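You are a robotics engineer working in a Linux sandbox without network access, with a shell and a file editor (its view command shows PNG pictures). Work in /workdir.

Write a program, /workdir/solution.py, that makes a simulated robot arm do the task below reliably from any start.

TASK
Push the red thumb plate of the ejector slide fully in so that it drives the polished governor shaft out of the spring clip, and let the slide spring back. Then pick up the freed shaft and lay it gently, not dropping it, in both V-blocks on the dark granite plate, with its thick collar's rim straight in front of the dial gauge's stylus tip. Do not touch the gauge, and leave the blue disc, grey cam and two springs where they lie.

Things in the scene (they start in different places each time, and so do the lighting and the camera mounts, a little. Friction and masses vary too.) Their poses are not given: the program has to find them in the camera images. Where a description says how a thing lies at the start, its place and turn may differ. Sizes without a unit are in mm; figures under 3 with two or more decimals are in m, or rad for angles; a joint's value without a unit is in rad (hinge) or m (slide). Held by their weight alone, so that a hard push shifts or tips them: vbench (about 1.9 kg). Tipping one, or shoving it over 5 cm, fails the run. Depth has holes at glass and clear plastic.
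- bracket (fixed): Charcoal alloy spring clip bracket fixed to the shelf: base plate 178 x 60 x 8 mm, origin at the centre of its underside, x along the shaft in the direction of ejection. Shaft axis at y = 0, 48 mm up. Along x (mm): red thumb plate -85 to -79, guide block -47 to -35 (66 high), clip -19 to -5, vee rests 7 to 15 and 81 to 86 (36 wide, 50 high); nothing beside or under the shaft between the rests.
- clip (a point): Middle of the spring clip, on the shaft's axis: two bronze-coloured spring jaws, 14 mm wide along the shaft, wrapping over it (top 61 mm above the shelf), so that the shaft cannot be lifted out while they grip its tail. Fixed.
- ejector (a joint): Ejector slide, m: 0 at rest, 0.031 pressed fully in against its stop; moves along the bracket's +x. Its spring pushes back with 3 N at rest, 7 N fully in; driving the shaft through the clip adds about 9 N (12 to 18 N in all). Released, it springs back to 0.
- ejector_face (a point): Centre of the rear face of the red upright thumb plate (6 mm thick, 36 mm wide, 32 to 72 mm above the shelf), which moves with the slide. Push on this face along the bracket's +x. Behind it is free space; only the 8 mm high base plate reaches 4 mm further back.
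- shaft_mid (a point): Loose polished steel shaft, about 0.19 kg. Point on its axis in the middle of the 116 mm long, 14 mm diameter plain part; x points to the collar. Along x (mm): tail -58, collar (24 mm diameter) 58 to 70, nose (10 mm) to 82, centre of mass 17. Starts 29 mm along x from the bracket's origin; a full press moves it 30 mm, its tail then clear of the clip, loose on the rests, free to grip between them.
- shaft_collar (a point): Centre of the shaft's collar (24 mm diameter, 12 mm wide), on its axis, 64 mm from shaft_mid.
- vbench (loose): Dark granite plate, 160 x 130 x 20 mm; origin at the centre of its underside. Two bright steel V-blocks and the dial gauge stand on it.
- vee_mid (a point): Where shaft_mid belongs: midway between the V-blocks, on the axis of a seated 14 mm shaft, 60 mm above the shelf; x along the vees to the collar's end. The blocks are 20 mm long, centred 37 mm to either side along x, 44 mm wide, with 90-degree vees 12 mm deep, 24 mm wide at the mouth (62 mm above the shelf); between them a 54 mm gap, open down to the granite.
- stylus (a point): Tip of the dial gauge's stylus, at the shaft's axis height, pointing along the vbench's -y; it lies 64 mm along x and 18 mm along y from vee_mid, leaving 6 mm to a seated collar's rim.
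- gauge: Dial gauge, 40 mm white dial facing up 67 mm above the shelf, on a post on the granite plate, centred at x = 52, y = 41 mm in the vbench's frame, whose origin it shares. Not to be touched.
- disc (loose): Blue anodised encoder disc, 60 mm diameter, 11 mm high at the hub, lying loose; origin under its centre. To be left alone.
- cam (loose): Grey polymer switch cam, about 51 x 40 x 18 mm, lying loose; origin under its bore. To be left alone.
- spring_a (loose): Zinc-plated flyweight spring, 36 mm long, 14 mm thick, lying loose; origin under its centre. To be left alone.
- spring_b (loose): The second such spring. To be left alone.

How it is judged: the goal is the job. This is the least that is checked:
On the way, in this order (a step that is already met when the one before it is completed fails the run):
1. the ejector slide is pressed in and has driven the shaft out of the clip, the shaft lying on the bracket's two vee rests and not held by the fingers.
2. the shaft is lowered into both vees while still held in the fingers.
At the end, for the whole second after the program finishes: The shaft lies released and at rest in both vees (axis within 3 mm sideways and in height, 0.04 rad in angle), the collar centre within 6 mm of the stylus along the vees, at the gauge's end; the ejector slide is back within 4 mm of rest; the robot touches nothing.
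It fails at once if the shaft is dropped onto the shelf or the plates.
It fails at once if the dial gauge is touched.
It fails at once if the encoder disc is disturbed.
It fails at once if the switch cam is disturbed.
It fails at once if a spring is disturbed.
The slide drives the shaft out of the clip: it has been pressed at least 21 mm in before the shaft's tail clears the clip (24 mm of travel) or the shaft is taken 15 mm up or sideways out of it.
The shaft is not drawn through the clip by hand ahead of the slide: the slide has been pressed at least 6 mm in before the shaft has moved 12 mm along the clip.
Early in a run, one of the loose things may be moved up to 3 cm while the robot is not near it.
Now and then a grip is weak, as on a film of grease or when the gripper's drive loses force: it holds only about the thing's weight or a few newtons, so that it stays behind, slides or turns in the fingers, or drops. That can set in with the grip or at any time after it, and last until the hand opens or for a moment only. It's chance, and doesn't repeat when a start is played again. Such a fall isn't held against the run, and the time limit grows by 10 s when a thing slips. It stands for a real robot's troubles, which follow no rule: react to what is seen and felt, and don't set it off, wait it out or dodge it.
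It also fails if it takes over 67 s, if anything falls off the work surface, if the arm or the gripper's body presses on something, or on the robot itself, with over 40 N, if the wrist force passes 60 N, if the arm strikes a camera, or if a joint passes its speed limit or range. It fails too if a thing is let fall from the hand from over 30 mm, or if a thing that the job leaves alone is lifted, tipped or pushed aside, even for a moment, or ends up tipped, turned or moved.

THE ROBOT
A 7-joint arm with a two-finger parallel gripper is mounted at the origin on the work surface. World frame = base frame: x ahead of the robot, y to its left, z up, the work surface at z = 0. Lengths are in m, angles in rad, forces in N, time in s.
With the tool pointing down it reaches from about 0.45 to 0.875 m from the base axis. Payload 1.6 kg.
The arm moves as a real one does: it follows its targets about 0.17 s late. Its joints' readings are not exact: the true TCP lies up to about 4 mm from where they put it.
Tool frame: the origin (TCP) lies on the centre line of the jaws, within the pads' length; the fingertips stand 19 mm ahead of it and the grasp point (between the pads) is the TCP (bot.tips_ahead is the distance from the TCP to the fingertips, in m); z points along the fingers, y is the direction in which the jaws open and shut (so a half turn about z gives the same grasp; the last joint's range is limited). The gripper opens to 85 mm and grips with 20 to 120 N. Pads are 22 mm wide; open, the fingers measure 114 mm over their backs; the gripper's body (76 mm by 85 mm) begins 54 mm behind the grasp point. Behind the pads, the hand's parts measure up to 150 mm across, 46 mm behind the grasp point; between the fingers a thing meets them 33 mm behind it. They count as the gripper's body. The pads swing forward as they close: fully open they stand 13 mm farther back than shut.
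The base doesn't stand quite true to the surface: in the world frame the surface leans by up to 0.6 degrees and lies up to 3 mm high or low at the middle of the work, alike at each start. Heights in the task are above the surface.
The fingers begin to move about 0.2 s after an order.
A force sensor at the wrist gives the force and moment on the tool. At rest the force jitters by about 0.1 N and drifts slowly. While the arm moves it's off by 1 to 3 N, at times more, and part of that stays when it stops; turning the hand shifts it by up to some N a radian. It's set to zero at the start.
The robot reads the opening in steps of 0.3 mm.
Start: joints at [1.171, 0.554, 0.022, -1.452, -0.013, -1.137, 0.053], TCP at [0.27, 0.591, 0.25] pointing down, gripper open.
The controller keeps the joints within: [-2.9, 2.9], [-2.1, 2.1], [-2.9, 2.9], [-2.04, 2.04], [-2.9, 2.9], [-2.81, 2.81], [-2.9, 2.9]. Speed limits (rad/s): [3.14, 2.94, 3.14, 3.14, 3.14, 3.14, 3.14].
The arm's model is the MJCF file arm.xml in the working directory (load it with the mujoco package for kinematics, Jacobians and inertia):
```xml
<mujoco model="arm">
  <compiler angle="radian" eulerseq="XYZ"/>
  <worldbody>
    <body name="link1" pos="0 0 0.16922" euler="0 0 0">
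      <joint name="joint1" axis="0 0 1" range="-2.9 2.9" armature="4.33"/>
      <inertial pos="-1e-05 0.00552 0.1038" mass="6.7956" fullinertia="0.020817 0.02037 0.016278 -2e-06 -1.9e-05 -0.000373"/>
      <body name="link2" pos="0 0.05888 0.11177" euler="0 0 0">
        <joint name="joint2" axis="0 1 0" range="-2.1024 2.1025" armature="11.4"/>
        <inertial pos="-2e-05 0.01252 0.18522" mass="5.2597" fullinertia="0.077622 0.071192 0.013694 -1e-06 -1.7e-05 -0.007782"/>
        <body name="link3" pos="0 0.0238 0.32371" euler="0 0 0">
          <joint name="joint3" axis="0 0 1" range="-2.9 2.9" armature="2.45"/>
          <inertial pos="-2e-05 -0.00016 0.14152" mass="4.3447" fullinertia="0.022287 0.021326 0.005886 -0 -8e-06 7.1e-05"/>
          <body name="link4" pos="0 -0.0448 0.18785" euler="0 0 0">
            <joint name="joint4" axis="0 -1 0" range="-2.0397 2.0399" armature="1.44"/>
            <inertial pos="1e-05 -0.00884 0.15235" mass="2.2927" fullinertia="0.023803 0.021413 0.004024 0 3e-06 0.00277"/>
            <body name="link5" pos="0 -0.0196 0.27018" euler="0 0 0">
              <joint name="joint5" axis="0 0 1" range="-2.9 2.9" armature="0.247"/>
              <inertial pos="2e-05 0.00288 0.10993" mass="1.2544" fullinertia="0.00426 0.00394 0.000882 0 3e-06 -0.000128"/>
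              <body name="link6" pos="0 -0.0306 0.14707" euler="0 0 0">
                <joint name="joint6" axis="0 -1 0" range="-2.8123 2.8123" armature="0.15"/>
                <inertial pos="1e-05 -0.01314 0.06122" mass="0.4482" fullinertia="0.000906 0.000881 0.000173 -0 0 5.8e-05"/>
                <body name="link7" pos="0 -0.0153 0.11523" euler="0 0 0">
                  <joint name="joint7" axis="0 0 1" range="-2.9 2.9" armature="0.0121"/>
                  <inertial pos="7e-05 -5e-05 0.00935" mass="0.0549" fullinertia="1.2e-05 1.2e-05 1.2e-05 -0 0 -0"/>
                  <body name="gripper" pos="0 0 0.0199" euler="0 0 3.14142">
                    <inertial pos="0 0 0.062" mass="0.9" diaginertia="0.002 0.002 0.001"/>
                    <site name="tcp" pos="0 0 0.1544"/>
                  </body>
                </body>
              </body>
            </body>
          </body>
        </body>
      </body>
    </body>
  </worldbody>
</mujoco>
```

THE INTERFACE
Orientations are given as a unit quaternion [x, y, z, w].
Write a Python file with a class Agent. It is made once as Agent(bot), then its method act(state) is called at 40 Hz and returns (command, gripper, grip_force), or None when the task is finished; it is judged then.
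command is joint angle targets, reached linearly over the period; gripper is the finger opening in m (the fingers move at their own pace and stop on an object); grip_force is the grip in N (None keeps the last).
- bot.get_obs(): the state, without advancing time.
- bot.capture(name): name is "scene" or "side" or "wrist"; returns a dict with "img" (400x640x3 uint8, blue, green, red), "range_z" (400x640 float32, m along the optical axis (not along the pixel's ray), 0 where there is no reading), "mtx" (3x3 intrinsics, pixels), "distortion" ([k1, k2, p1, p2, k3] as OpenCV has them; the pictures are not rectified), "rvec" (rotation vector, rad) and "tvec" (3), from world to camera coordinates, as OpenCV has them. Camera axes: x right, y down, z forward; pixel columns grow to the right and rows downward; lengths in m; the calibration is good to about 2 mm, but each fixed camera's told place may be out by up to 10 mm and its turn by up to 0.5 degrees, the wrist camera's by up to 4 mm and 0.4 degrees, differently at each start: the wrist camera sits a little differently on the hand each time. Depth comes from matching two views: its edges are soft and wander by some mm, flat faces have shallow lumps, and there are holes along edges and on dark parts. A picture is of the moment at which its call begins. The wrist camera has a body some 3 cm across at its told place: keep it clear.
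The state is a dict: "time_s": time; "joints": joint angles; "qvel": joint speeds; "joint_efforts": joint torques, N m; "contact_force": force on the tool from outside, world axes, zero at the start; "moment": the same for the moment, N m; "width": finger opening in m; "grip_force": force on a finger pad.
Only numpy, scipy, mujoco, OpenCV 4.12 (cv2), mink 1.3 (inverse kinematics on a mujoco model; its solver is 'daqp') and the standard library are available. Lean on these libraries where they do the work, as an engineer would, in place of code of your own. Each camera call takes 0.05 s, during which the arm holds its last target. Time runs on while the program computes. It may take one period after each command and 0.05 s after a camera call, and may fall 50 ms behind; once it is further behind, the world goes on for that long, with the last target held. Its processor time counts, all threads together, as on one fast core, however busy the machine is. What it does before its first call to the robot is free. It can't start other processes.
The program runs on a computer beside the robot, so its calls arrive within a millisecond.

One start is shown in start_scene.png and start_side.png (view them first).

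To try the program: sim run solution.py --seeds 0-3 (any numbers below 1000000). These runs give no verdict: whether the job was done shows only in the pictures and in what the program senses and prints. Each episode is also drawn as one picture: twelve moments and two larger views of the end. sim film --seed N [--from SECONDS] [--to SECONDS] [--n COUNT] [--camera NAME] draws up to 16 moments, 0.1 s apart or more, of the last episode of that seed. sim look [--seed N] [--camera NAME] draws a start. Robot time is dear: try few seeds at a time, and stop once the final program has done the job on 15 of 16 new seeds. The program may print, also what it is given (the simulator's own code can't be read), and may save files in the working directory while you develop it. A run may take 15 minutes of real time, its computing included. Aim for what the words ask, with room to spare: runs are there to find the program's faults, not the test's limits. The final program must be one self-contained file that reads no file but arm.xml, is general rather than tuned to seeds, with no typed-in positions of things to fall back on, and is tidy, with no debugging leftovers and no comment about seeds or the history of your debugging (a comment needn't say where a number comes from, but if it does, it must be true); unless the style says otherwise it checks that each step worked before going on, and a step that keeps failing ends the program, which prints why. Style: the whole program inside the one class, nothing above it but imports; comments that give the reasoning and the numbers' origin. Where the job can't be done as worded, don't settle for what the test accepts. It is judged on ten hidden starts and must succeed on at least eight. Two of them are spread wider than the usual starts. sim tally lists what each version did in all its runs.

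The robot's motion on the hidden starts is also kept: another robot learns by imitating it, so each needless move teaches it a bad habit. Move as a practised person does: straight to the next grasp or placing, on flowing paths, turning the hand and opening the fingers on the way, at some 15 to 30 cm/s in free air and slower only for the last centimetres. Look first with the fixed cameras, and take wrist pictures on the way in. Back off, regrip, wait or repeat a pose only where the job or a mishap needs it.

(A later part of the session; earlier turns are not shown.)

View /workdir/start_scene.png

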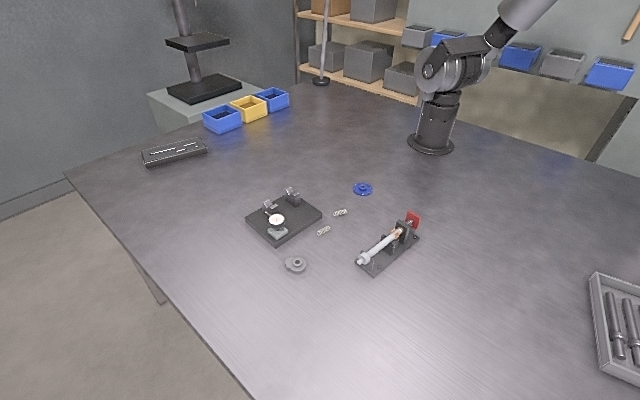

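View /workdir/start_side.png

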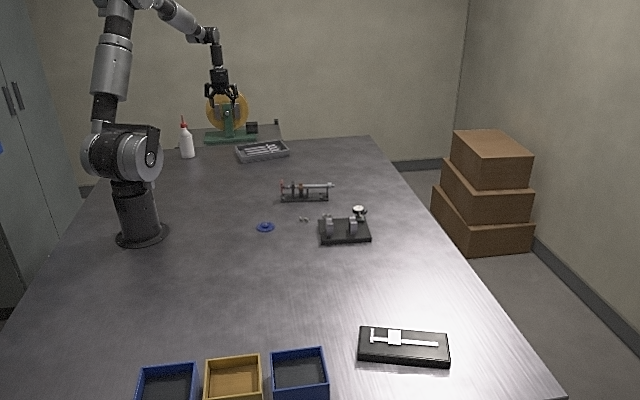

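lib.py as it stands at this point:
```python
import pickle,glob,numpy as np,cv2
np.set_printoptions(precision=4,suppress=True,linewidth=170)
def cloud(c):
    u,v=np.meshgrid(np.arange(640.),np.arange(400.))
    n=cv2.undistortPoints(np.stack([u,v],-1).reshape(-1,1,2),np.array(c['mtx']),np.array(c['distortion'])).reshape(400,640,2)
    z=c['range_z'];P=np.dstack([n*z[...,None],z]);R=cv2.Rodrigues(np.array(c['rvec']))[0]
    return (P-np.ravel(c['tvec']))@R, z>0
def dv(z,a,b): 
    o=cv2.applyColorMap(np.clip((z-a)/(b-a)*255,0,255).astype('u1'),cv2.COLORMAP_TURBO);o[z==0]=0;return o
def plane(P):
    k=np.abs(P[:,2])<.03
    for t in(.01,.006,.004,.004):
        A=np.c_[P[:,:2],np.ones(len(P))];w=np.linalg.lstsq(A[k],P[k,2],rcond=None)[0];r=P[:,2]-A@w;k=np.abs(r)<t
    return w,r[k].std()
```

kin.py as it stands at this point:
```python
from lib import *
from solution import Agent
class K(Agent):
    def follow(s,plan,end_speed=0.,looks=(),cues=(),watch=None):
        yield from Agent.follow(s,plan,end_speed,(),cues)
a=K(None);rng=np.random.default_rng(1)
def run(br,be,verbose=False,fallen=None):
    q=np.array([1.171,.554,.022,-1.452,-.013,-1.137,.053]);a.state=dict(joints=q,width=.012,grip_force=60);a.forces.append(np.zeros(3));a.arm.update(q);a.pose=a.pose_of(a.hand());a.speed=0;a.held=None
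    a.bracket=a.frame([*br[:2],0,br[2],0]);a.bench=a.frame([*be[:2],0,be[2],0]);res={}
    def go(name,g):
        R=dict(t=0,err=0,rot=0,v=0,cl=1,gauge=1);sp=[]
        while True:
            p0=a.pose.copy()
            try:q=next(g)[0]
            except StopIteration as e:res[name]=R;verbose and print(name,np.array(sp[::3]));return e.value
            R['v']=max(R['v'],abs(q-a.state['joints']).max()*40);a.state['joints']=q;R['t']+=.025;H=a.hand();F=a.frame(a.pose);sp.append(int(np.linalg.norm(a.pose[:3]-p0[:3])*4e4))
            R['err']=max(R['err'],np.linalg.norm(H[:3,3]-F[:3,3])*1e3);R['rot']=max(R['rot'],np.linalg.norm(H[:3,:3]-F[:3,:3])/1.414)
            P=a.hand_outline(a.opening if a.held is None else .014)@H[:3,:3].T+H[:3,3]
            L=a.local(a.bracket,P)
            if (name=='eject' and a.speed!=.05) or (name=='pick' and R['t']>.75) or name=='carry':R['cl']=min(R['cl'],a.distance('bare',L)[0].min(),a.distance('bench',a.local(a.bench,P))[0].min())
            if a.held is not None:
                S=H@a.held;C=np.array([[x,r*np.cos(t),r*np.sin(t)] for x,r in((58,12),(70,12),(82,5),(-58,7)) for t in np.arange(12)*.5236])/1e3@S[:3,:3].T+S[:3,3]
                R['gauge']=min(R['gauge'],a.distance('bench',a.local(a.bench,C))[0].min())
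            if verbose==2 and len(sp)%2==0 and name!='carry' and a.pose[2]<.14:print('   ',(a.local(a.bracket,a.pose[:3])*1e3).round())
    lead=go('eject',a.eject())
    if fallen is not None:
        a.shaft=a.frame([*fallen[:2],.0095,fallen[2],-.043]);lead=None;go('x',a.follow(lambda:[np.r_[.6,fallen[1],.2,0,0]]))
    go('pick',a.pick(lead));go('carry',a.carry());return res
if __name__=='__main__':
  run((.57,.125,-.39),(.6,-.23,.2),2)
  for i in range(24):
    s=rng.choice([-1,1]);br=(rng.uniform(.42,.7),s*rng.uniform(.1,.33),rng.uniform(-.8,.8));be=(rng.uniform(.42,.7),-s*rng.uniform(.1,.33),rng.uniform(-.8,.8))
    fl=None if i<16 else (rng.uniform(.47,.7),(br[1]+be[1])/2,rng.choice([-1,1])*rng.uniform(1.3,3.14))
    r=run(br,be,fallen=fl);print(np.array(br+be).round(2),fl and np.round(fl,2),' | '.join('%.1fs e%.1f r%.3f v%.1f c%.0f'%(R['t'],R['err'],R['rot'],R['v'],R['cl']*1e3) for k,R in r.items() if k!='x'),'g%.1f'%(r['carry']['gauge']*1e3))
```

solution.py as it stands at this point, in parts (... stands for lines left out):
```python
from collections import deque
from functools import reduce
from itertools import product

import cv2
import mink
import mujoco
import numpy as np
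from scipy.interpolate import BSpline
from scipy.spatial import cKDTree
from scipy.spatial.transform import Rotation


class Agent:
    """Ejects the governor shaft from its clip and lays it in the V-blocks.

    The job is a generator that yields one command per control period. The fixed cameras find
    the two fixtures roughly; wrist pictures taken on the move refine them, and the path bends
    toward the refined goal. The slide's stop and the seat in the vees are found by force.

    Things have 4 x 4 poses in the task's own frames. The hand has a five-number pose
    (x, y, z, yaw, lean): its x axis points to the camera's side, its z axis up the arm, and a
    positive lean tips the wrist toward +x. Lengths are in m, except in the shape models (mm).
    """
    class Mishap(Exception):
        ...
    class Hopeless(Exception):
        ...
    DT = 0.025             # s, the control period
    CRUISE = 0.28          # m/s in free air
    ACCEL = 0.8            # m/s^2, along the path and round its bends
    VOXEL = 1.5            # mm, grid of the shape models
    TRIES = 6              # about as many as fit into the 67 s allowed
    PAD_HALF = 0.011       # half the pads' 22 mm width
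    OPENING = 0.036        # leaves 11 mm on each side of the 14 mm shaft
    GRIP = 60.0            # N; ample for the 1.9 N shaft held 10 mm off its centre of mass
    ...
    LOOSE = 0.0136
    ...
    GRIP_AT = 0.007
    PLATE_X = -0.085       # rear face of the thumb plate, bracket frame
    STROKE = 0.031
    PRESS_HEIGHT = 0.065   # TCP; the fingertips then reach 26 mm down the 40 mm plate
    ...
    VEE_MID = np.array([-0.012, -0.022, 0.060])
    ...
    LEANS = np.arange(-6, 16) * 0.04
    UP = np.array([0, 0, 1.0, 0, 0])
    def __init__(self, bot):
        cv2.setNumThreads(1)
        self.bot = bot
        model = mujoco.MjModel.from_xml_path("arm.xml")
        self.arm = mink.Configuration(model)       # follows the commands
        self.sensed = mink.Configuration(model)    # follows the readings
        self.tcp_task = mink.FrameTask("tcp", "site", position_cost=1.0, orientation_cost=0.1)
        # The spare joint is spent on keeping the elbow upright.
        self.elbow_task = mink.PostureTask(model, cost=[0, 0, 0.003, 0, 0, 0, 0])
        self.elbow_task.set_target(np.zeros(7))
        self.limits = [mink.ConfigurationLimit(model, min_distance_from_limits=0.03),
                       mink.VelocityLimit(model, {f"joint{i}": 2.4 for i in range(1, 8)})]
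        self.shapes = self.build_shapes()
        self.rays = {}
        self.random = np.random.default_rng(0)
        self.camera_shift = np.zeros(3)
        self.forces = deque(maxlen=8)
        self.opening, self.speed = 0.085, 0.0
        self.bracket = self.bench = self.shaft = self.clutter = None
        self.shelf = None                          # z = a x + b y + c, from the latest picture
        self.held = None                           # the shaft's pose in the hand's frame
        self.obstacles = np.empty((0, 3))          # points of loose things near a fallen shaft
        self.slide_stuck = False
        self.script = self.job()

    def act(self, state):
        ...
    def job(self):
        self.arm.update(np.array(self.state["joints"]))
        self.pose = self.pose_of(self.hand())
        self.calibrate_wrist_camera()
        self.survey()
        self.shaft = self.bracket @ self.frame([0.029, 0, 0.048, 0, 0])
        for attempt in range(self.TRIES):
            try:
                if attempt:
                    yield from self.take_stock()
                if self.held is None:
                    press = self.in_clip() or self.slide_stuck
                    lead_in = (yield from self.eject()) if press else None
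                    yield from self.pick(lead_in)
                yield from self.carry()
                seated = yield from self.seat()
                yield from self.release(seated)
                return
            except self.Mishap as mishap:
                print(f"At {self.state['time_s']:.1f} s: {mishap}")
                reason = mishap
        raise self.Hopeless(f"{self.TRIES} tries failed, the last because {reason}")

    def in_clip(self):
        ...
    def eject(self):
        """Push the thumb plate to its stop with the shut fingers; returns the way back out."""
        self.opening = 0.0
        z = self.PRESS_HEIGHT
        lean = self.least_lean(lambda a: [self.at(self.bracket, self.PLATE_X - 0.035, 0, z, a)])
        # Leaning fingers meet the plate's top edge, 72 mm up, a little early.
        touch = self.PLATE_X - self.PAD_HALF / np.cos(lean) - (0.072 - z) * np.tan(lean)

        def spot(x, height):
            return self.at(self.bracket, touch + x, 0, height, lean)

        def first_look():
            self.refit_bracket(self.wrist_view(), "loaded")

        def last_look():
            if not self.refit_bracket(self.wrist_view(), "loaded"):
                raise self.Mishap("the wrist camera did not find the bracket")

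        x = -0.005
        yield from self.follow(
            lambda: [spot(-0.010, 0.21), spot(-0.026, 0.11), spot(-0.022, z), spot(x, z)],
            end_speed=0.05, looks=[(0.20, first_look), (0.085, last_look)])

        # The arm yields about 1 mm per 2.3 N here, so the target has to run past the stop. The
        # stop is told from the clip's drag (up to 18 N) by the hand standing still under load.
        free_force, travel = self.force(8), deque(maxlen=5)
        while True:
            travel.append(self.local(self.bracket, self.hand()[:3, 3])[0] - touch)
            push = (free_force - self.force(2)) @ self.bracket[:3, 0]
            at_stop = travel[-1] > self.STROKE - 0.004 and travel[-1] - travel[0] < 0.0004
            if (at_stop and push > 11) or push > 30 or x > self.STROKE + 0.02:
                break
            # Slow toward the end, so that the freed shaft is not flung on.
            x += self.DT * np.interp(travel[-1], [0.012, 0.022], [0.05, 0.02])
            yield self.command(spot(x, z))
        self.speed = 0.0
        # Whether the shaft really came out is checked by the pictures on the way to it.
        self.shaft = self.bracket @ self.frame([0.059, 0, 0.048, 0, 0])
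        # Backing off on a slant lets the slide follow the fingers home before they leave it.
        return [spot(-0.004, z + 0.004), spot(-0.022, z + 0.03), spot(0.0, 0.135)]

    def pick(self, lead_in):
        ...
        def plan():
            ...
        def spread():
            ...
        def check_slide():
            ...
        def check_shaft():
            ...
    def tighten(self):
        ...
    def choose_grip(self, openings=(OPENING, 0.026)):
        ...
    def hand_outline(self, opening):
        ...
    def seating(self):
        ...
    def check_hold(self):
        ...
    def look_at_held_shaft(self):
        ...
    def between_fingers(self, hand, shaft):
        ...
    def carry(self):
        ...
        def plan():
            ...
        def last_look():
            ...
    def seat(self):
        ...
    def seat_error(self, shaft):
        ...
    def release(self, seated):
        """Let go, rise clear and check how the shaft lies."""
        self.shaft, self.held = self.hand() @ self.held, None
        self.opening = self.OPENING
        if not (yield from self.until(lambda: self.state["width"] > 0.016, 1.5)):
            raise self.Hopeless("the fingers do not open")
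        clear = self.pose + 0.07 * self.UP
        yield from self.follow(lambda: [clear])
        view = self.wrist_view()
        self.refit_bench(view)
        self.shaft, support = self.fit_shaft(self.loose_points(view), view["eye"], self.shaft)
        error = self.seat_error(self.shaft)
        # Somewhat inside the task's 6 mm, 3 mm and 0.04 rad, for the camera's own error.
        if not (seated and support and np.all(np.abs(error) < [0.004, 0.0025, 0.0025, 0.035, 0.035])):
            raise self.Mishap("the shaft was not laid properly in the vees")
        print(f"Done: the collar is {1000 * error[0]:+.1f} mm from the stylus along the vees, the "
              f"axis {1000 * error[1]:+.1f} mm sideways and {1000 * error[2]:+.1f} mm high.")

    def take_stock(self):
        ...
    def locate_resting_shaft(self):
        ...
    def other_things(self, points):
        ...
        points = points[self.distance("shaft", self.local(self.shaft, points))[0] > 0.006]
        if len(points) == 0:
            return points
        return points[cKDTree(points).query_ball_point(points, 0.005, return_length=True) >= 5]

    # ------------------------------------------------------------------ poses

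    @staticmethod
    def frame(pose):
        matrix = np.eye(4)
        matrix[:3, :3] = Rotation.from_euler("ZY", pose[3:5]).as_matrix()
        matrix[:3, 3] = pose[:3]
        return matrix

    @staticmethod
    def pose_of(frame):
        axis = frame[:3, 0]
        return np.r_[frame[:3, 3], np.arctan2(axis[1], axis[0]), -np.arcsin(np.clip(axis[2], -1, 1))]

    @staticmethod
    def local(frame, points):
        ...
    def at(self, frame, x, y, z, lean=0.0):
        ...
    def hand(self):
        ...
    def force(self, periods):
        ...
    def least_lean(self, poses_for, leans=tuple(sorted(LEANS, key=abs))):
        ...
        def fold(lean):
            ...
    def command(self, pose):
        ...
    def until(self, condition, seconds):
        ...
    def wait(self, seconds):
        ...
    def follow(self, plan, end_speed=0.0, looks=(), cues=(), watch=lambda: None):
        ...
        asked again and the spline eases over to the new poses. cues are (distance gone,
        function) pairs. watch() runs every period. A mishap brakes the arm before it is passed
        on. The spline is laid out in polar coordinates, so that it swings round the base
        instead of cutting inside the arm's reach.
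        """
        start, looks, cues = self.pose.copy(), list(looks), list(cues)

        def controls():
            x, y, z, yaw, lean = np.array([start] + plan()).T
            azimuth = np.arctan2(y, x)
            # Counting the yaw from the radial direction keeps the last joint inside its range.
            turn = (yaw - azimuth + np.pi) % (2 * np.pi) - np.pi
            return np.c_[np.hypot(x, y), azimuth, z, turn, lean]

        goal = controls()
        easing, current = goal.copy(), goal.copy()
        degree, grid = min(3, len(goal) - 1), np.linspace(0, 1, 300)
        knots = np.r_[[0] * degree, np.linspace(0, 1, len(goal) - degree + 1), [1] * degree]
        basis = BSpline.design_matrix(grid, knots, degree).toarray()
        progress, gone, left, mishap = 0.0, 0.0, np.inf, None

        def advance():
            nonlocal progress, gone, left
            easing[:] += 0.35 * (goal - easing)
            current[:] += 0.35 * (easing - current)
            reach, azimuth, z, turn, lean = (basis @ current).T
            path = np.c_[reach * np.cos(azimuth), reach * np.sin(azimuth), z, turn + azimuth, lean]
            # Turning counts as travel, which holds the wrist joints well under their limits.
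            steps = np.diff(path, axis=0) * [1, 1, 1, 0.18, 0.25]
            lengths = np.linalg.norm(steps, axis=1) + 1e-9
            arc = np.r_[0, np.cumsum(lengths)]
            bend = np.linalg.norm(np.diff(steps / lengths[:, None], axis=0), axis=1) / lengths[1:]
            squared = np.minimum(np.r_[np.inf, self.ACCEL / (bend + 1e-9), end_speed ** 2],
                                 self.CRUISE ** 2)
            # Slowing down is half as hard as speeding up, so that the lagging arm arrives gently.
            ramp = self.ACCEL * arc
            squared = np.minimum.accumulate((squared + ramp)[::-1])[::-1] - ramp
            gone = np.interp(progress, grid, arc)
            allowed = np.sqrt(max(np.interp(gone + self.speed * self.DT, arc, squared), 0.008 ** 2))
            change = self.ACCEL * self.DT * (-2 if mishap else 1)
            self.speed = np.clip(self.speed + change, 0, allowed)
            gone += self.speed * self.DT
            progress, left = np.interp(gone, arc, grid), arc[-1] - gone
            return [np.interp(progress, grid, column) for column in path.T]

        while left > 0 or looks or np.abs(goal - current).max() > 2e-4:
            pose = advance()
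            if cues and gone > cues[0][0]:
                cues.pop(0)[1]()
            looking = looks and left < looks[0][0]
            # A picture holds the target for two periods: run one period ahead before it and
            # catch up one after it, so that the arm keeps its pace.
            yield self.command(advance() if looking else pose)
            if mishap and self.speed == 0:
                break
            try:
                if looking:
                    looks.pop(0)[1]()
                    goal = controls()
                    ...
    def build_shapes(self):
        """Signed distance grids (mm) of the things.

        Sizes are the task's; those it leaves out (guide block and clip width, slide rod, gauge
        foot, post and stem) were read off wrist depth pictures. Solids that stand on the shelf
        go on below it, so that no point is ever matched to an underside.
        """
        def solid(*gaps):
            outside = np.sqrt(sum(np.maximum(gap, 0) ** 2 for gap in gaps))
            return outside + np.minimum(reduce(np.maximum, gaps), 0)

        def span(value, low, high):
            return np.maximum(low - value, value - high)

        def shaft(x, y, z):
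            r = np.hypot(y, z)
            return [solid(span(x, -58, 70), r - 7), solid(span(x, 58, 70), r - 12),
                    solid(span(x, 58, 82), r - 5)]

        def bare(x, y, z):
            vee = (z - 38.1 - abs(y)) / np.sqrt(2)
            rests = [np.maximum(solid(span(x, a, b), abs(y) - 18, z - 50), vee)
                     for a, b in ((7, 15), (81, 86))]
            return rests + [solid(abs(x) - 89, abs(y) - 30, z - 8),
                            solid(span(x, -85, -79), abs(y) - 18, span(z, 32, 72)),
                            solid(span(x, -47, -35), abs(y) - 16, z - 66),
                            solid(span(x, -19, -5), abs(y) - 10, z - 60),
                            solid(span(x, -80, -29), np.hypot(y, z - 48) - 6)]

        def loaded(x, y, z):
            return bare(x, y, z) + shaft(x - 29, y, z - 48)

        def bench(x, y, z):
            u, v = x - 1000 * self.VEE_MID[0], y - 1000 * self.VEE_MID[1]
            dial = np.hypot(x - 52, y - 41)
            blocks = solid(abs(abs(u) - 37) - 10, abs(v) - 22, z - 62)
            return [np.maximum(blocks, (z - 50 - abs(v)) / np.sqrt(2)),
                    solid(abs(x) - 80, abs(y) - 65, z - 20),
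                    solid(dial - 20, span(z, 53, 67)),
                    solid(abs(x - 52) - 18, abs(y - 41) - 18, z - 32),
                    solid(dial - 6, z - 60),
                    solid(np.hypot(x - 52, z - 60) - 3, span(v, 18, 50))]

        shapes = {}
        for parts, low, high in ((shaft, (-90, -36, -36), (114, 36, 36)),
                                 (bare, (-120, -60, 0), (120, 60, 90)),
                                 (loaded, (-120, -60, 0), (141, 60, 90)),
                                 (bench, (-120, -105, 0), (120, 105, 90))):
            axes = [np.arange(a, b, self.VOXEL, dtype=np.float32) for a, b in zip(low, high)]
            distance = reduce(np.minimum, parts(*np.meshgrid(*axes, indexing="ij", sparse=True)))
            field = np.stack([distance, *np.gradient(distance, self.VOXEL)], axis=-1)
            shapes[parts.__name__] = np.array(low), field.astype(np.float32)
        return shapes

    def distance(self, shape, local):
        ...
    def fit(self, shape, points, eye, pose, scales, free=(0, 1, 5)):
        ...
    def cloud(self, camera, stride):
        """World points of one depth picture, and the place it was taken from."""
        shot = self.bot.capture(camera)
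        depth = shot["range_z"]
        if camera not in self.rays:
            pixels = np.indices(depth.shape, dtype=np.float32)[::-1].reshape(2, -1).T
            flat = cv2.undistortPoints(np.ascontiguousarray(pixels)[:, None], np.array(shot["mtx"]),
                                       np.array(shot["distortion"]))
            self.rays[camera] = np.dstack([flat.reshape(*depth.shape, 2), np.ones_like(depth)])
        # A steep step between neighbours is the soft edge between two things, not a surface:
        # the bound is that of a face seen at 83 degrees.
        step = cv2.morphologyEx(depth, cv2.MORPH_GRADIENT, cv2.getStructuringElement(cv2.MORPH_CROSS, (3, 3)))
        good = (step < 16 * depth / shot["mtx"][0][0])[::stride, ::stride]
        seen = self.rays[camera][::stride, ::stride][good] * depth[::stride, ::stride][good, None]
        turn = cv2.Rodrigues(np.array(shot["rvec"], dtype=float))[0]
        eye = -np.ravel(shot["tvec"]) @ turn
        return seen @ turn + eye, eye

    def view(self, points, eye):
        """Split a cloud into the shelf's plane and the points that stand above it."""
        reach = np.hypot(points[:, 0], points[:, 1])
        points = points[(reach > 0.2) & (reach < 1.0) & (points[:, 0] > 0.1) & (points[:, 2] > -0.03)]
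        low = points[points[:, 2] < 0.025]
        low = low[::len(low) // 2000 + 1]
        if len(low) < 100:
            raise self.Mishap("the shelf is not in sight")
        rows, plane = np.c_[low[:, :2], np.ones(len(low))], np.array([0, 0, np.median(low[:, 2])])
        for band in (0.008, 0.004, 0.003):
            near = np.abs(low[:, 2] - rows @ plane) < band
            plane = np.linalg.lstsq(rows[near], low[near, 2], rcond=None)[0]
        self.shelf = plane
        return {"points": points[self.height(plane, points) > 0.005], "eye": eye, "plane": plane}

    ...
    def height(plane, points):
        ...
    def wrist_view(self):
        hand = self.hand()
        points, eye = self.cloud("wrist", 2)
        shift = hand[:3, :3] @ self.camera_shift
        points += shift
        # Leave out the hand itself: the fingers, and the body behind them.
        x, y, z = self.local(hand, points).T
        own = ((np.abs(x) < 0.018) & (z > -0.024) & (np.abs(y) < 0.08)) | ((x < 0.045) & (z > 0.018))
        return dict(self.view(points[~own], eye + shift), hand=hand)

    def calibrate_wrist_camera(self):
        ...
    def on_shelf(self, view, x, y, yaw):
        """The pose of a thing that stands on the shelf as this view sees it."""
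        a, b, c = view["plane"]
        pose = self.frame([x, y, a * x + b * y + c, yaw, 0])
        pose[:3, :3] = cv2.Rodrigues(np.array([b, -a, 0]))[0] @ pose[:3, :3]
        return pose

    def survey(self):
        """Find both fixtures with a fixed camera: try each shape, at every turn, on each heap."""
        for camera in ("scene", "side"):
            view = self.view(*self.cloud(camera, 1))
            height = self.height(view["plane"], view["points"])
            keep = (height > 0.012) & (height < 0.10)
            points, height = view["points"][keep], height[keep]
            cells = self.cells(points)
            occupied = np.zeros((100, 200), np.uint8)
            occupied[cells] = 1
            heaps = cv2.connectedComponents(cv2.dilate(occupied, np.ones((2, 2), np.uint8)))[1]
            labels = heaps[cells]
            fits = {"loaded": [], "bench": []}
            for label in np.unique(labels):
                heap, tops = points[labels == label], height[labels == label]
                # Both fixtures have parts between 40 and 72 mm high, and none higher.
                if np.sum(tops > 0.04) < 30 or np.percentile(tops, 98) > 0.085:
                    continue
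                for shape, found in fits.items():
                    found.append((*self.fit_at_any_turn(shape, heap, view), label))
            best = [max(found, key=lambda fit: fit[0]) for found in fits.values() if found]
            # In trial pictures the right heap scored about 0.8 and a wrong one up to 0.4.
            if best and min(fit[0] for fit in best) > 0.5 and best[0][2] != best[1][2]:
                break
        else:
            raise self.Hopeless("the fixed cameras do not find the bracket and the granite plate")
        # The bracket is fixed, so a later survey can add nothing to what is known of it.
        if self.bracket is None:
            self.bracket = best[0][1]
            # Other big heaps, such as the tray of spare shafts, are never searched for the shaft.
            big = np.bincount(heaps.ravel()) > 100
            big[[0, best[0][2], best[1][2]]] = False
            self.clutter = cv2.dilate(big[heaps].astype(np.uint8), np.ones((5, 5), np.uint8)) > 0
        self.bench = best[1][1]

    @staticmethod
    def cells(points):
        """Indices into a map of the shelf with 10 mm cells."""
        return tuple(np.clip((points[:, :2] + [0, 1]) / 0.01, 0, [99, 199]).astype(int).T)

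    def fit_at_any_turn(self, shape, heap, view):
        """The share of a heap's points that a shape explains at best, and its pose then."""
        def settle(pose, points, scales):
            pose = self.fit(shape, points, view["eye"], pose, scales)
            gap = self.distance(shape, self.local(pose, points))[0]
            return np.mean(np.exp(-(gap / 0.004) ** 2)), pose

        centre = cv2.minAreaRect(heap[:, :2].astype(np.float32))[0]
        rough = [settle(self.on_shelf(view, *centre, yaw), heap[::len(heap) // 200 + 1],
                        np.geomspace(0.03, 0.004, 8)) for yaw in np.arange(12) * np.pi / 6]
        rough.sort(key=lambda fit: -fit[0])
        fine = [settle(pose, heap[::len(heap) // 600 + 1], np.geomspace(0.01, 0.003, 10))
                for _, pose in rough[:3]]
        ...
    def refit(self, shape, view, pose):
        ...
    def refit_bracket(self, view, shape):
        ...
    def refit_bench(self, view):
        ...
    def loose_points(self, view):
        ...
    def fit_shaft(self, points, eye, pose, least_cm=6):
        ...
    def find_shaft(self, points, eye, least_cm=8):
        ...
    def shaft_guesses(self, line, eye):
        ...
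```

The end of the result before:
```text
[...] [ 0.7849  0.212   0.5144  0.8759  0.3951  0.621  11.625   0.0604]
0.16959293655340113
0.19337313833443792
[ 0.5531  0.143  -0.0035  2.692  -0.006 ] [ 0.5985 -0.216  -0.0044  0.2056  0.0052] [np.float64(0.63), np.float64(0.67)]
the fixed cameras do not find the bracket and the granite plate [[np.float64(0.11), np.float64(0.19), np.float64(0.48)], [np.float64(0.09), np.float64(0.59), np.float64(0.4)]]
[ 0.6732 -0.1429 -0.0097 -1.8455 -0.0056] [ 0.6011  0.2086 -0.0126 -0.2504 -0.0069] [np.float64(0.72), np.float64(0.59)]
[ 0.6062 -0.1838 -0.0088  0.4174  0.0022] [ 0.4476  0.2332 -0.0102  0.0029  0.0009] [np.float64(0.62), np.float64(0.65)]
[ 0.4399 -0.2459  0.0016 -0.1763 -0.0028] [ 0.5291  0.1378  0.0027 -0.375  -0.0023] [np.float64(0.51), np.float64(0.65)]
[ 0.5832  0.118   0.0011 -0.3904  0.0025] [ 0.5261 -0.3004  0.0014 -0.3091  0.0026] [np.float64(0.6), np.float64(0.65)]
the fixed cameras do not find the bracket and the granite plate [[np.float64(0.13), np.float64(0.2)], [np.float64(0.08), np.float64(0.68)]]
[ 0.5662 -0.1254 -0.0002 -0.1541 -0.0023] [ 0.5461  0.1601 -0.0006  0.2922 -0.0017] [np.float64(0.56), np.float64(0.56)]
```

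```bash
cd /workdir; python3 - <<'E'
s=open('solution.py').read()
def rep(a,b):
    global s
    assert s.count(a)==1,a;s=s.replace(a,b)
def between(a,b,new):
    global s
    i=s.index(a);j=s.index(b,i) if b else len(s);s=s[:i]+new+s[j:]
between("    def survey(self)","    @staticmethod\n    def cells",'''    def survey(self):
        """Find both fixtures with the scene camera: try each shape, at every turn, on each heap.

        The side camera is not used: it is too far off to tell the bracket's ends apart.
        """
        for _ in range(3):
            view = self.view(*self.cloud("scene", 1))
            heap_map, heaps = self.find_heaps(view)
            best = [max(((*self.fit_at_any_turn(shape, heap, view), label) for label, heap in heaps),
                        key=lambda fit: fit[0], default=(0, None, 0))
                    for shape in ("loaded", "bench")]
            scores, (bracket, bench), labels = zip(*best)
            # In trial pictures the right heap scored 0.67 to 0.88 and a wrong one up to 0.4.
            if min(scores) > 0.45 and np.linalg.norm(bracket[:2, 3] - bench[:2, 3]) > 0.08:
                break
        else:
            raise self.Hopeless("the scene camera does not find the bracket and the granite plate")
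        self.bench = bench
        # The bracket is fixed, so a later survey can add nothing to what is known of it.
        if self.bracket is None:
            self.bracket = bracket
            # Other big heaps, such as the tray of spare shafts, are never searched for the shaft.
            big = np.bincount(heap_map.ravel()) > 100
            big[[0, *labels]] = False
            self.clutter = cv2.dilate(big[heap_map].astype(np.uint8), np.ones((5, 5), np.uint8)) > 0

    def find_heaps(self, view):
        """A map of the shelf's connected heaps, and those heaps that could be a fixture."""
        height = self.height(view["plane"], view["points"])
        points = view["points"][(height > 0.012) & (height < 0.10)]
        occupied = np.zeros((100, 200), np.uint8)
        occupied[self.cells(points)] = 1
        heap_map = cv2.connectedComponents(cv2.dilate(occupied, np.ones((2, 2), np.uint8)))[1]
        labels, heaps = heap_map[self.cells(points)], []
        for label in np.unique(labels):
            heap = points[labels == label]
            tops = self.height(view["plane"], heap)
            # Both fixtures have parts between 40 and 72 mm high, and none higher.
            if np.sum(tops > 0.04) < 30 or np.percentile(tops, 98) > 0.085:
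                continue
            heaps.append((label, heap))
            # A heap well over the granite plate's 0.021 m^2 may be two things close together.
            if np.prod(cv2.minAreaRect(heap[:, :2].astype(np.float32))[1]) > 0.033:
                halves = kmeans2(heap[:, :2], 2, minit="++", seed=0)[1]
                heaps += [(label, heap[halves == half]) for half in np.unique(halves)]
        return heap_map, heaps

''')
rep("from scipy.interpolate","from scipy.cluster.vq import kmeans2\nfrom scipy.interpolate")
rep('''The fixed cameras find
    the two fixtures''','''The scene camera finds
    the two fixtures''')
rep("were read off wrist depth pictures. Solids that stand on the shelf\n        go on below it","were estimated from wrist pictures. Solids that stand on the shelf\n        go on below it")
rep('''        def controls():
''','''        def controls(wound):
''')
rep('''last joint inside its range.
            turn = (yaw - azimuth + np.pi) % (2 * np.pi) - np.pi
''','''last joint inside its range.
            # The cut at half a turn gives way to how far the hand is wound already.
            cut = np.pi - 0.1 * wound
            turn = (yaw - azimuth + cut) % (2 * np.pi) - cut
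''')
rep("        goal = controls()\n        easing","        goal = controls(start[3] - np.arctan2(start[1], start[0]))\n        easing")
rep("goal = controls()\n                    advance","goal = controls(goal[:, 3])\n                    advance")
rep('''        if not (seated and support and np.all(np.abs(error) < [0.004, 0.0025, 0.0025, 0.035, 0.035])):
''','''        in_place = np.all(np.abs(error) < [0.004, 0.0025, 0.0025, 0.035, 0.035])
        if not (seated and support and in_place):
''')
rep('''        axis = frame[:3, 0]
        return np.r_[frame[:3, 3], np.arctan2(axis[1], axis[0]), -np.arcsin(np.clip(axis[2], -1, 1))]
''','''        x, y, z = frame[:3, 0]
        return np.r_[frame[:3, 3], np.arctan2(y, x), np.arctan2(-z, np.hypot(x, y))]
''')
rep('''        step = cv2.morphologyEx(depth, cv2.MORPH_GRADIENT, cv2.getStructuringElement(cv2.MORPH_CROSS, (3, 3)))
''','''        cross = cv2.getStructuringElement(cv2.MORPH_CROSS, (3, 3))
        step = cv2.morphologyEx(depth, cv2.MORPH_GRADIENT, cross)
''')
rep('''        reach = np.hypot(points[:, 0], points[:, 1])
        points = points[(reach > 0.2) & (reach < 1.0) & (points[:, 0] > 0.1) & (points[:, 2] > -0.03)]
''','''        x, y, z = points.T
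        reach = np.hypot(x, y)
        points = points[(reach > 0.2) & (reach < 1.0) & (x > 0.1) & (z > -0.03)]
''')
rep('''        own = ((np.abs(x) < 0.018) & (z > -0.024) & (np.abs(y) < 0.08)) | ((x < 0.045) & (z > 0.018))
        return dict(self.view(points[~own], eye + shift), hand=hand)
''','''        fingers = (np.abs(x) < 0.018) & (np.abs(y) < 0.08) & (z > -0.024)
        body = (x < 0.045) & (z > 0.018)
        return dict(self.view(points[~(fingers | body)], eye + shift), hand=hand)
''')
rep('''        self.shaft = self.bracket @ self.frame([0.029''','''        # The shaft starts 29 mm along the bracket, its axis 48 mm up.
        self.shaft = self.bracket @ self.frame([0.029''')
rep("# Whether the shaft really came out is checked by the pictures on the way to it.","# A full press moves the shaft 30 mm; the pictures on the way to it check that it did.")
rep('''        self.opening, self.speed = 0.085, 0.0
''','''        self.state = self.pose = None              # the latest readings and the commanded pose
        self.opening, self.speed = 0.085, 0.0
''')
rep('''best = [max(((*self.fit_at_any_turn(shape, heap, view), label) for label, heap in heaps),
                        key=lambda fit: fit[0], default=(0, None, 0))
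                    for shape in ("loaded", "bench")]
''','''best = []
            for shape in ("loaded", "bench"):
                fits = [(*self.fit_at_any_turn(shape, heap, view), label) for label, heap in heaps]
                best.append(max(fits, key=lambda fit: fit[0], default=(0, None, 0)))
''')
open('solution.py','w').write(s)
E
awk 'length>100{print FILENAME": "FNR}' solution.py
cat > off10.py <<'E'
from lib import *
import time
from solution import Agent
class Bot:
    def capture(s,n):return s.d[n]
class A(Agent):
    sh=None
    def view(s,p,e):
        v=Agent.view(s,p,e)
        if s.sh is not None:
            P=v['points'];k=s.distance('loaded',s.local(s.B,P))[0]<.03;P[k]+=s.sh
        return v
b=Bot();a=A(b);seen=set();res={}
for f in sorted(glob.glob('data/r_*')):
    d=pickle.load(open(f,'rb'));k=tuple(d['shift'].round(4))
    if k in seen:continue
    seen.add(k);b.d={n:c for n,c,st in d['caps'][:2]};a.bracket=None;a.sh=None;t=time.time();a.survey();t=time.time()-t;a.B=B=a.bracket;E=a.bench
    br=[l for l in d['log'] if l['ph']=='eject'][0]['br'];assert np.linalg.norm((B-br)[:2,3])<.015 and B[:3,0]@br[:3,0]>.99
    res.setdefault('t',[]).append(round(t,1))
    for D in(.16,.135):
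        v=(E-B)[:3,3]*[1,1,0];a.sh=v*(1-D/np.linalg.norm(v));a.bracket=None
        try:a.survey();ok=int(np.linalg.norm((a.bracket-B)[:2,3]-a.sh[:2])<.01 and np.linalg.norm((a.bench-E)[:2,3])<.01 and a.bracket[:3,0]@B[:3,0]>.99 and a.bench[:3,0]@E[:3,0]>.99)
        except Agent.Hopeless:ok=-1
        res.setdefault(D,[]).append(ok)
for k,v in res.items():print(k,v)
E
python3 off10.py; sed -i 's/a.speed=0;a.held=None/a.speed=0;a.held=None;a.shelf=np.zeros(3)/; s/,2)$/)/; s/rng.uniform(.42,.7)/rng.uniform(.38,.74)/g' kin.py; python3 kin.py
```

```text
t [0.4, 0.5, 0.5, 0.5, 0.5, 0.4, 0.6, 0.5, 0.7, 0.3, 0.8, 0.6, 0.3, 0.4, 0.5, 0.5, 0.4, 0.4, 0.4, 0.4, 0.6, 0.4, 0.5, 0.4, 0.6, 0.3, 0.5, 0.3, 0.4, 0.4, 0.5, 0.4, 0.5, 0.5, 0.6, 0.5]
0.16 [1, 1, 1, 1, 1, 1, 1, 1, 1, 1, 1, 1, 1, 1, 1, 1, 1, 1, 1, 1, 1, 1, 1, 1, 1, 1, 1, 1, 1, 1, 1, 1, 1, 1, 1, 1]
0.135 [1, 1, 1, 1, 1, -1, 1, -1, 1, 1, 1, 1, -1, -1, 1, -1, 1, 1, 1, 1, 1, 1, -1, 1, -1, 1, 1, 1, -1, 1, 1, 1, 1, 1, 1, 1]
[ 0.72 -0.13  0.72  0.49  0.2   0.52] None 6.5s e0.0 r0.000 v0.8 c5 | 2.1s e0.0 r0.000 v0.7 c4 | 2.5s e0.0 r0.000 v0.6 c5 g7.0
[ 0.53  0.23 -0.76  0.65 -0.22 -0.27] None 4.8s e0.0 r0.000 v0.9 c5 | 2.1s e0.0 r0.000 v0.5 c4 | 2.6s e0.0 r0.000 v0.7 c4 g7.0
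[ 0.49 -0.2  -0.59  0.53  0.15 -0.38] None 6.2s e0.0 r0.000 v0.9 c7 | 2.2s e0.0 r0.000 v0.5 c4 | 2.4s e0.0 r0.000 v0.5 c4 g7.0
[ 0.65  0.16 -0.02  0.73 -0.32  0.36] None 5.0s e0.0 r0.000 v0.9 c5 | 2.1s e0.0 r0.000 v0.8 c4 | 2.9s e0.0 r0.000 v0.6 c4 g7.0
[ 0.48 -0.14  0.75  0.57  0.13  0.2 ] None 6.4s e0.0 r0.000 v0.8 c4 | 2.3s e0.0 r0.000 v0.7 c4 | 1.9s e0.0 r0.000 v1.1 c4 g7.0
[ 0.66  0.24  0.67  0.39 -0.22 -0.07] None 4.9s e0.0 r0.000 v0.9 c5 | 2.2s e0.1 r0.000 v1.5 c3 | 3.4s e0.0 r0.000 v0.6 c2 g7.0
[ 0.61 -0.3   0.15  0.47  0.29  0.02] None 6.9s e0.0 r0.000 v0.9 c5 | 2.1s e0.0 r0.000 v0.8 c4 | 3.2s e0.0 r0.000 v0.5 c4 g7.0
[ 0.56 -0.27 -0.56  0.68  0.26  0.46] None 6.5s e0.0 r0.000 v0.9 c5 | 2.1s e0.0 r0.000 v0.8 c4 | 3.1s e0.0 r0.000 v0.4 c4 g7.0
[ 0.67  0.14 -0.67  0.69 -0.3   0.6 ] None 5.2s e0.0 r0.000 v0.9 c5 | 2.1s e0.0 r0.000 v0.6 c4 | 2.8s e0.0 r0.000 v1.1 c4 g7.0
[ 0.55 -0.16 -0.79  0.61  0.27  0.54] None 6.0s e0.0 r0.000 v0.9 c6 | 2.1s e0.0 r0.000 v0.5 c4 | 2.9s e0.0 r0.000 v0.4 c4 g7.0
[ 0.46  0.25  0.49  0.73 -0.13 -0.03] None 4.6s e0.0 r0.000 v0.9 c6 | 2.2s e0.0 r0.000 v0.5 c4 | 2.8s e0.0 r0.000 v0.4 c4 g7.0
[ 0.7  -0.2   0.14  0.39  0.25  0.67] None 6.5s e0.0 r0.000 v0.9 c5 | 2.2s e0.1 r0.000 v1.5 c3 | 3.1s e0.0 r0.000 v0.7 c3 g7.0
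[ 0.7   0.25 -0.41  0.66 -0.15  0.53] None 4.9s e0.0 r0.000 v0.9 c5 | 2.1s e0.0 r0.000 v0.7 c4 | 2.6s e0.0 r0.000 v0.9 c4 g7.0
[ 0.4   0.29 -0.54  0.52 -0.17  0.31] None 4.5s e0.0 r0.000 v0.9 c4 | 2.3s e0.0 r0.000 v0.8 c4 | 2.8s e0.0 r0.000 v1.0 c4 g7.0
[ 0.52  0.1  -0.38  0.53 -0.12  0.21] None 5.0s e0.0 r0.000 v0.9 c7 | 2.2s e0.0 r0.000 v0.5 c4 | 2.0s e0.0 r0.000 v1.1 c4 g7.0
[ 0.52 -0.27  0.25  0.54  0.3   0.21] None 6.7s e0.0 r0.000 v0.9 c5 | 2.1s e0.0 r0.000 v0.5 c4 | 3.0s e0.0 r0.000 v0.5 c4 g7.0
[ 0.5  -0.23 -0.49  0.74  0.16 -0.39] [ 0.49 -0.03  1.77] 6.3s e0.0 r0.000 v0.9 c7 | 2.4s e0.1 r0.000 v1.9 c89 | 3.2s e0.1 r0.000 v2.0 c4 g7.0
[ 0.63  0.13 -0.2   0.53 -0.25 -0.07] [ 0.6  -0.06  2.85] 5.1s e0.0 r0.000 v0.9 c5 | 3.0s e0.0 r0.000 v1.6 c59 | 3.5s e0.0 r0.000 v1.3 c9 g7.0
[ 0.51  0.2  -0.21  0.42 -0.15 -0.35] [0.54 0.03 1.88] 4.7s e0.0 r0.000 v0.9 c6 | 2.5s e0.0 r0.000 v1.3 c79 | 3.1s e0.0 r0.000 v0.7 c13 g7.0
[ 0.73  0.28  0.47  0.65 -0.24  0.67] [0.63 0.02 2.22] 4.9s e0.0 r0.000 v0.9 c5 | 2.6s e0.0 r0.000 v1.6 c141 | 2.9s e0.0 r0.000 v0.8 c9 g7.0
[ 0.56  0.15 -0.59  0.56 -0.28 -0.33] [ 0.65 -0.07 -2.27] 4.9s e0.0 r0.000 v0.9 c5 | 2.6s e0.0 r0.000 v1.6 c101 | 3.0s e0.0 r0.000 v1.6 c9 g7.0
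[ 0.73  0.19 -0.33  0.68 -0.13  0.37] [ 0.51  0.03 -2.02] 5.1s e0.0 r0.000 v0.9 c5 | 2.5s e0.0 r0.000 v1.6 c100 | 3.2s e0.0 r0.000 v1.6 c8 g7.0
[ 0.68  0.19  0.76  0.61 -0.26  0.03] [ 0.54 -0.03 -2.03] 5.2s e0.0 r0.000 v0.8 c5 | 2.5s e0.0 r0.000 v1.6 c126 | 3.1s e0.0 r0.000 v1.6 c9 g7.0
[ 0.45  0.33  0.41  0.51 -0.25 -0.19] [0.56 0.04 2.23] 4.3s e0.0 r0.000 v0.9 c6 | 2.6s e0.0 r0.000 v1.6 c182 | 3.4s e0.0 r0.000 v1.0 c9 g7.0
```

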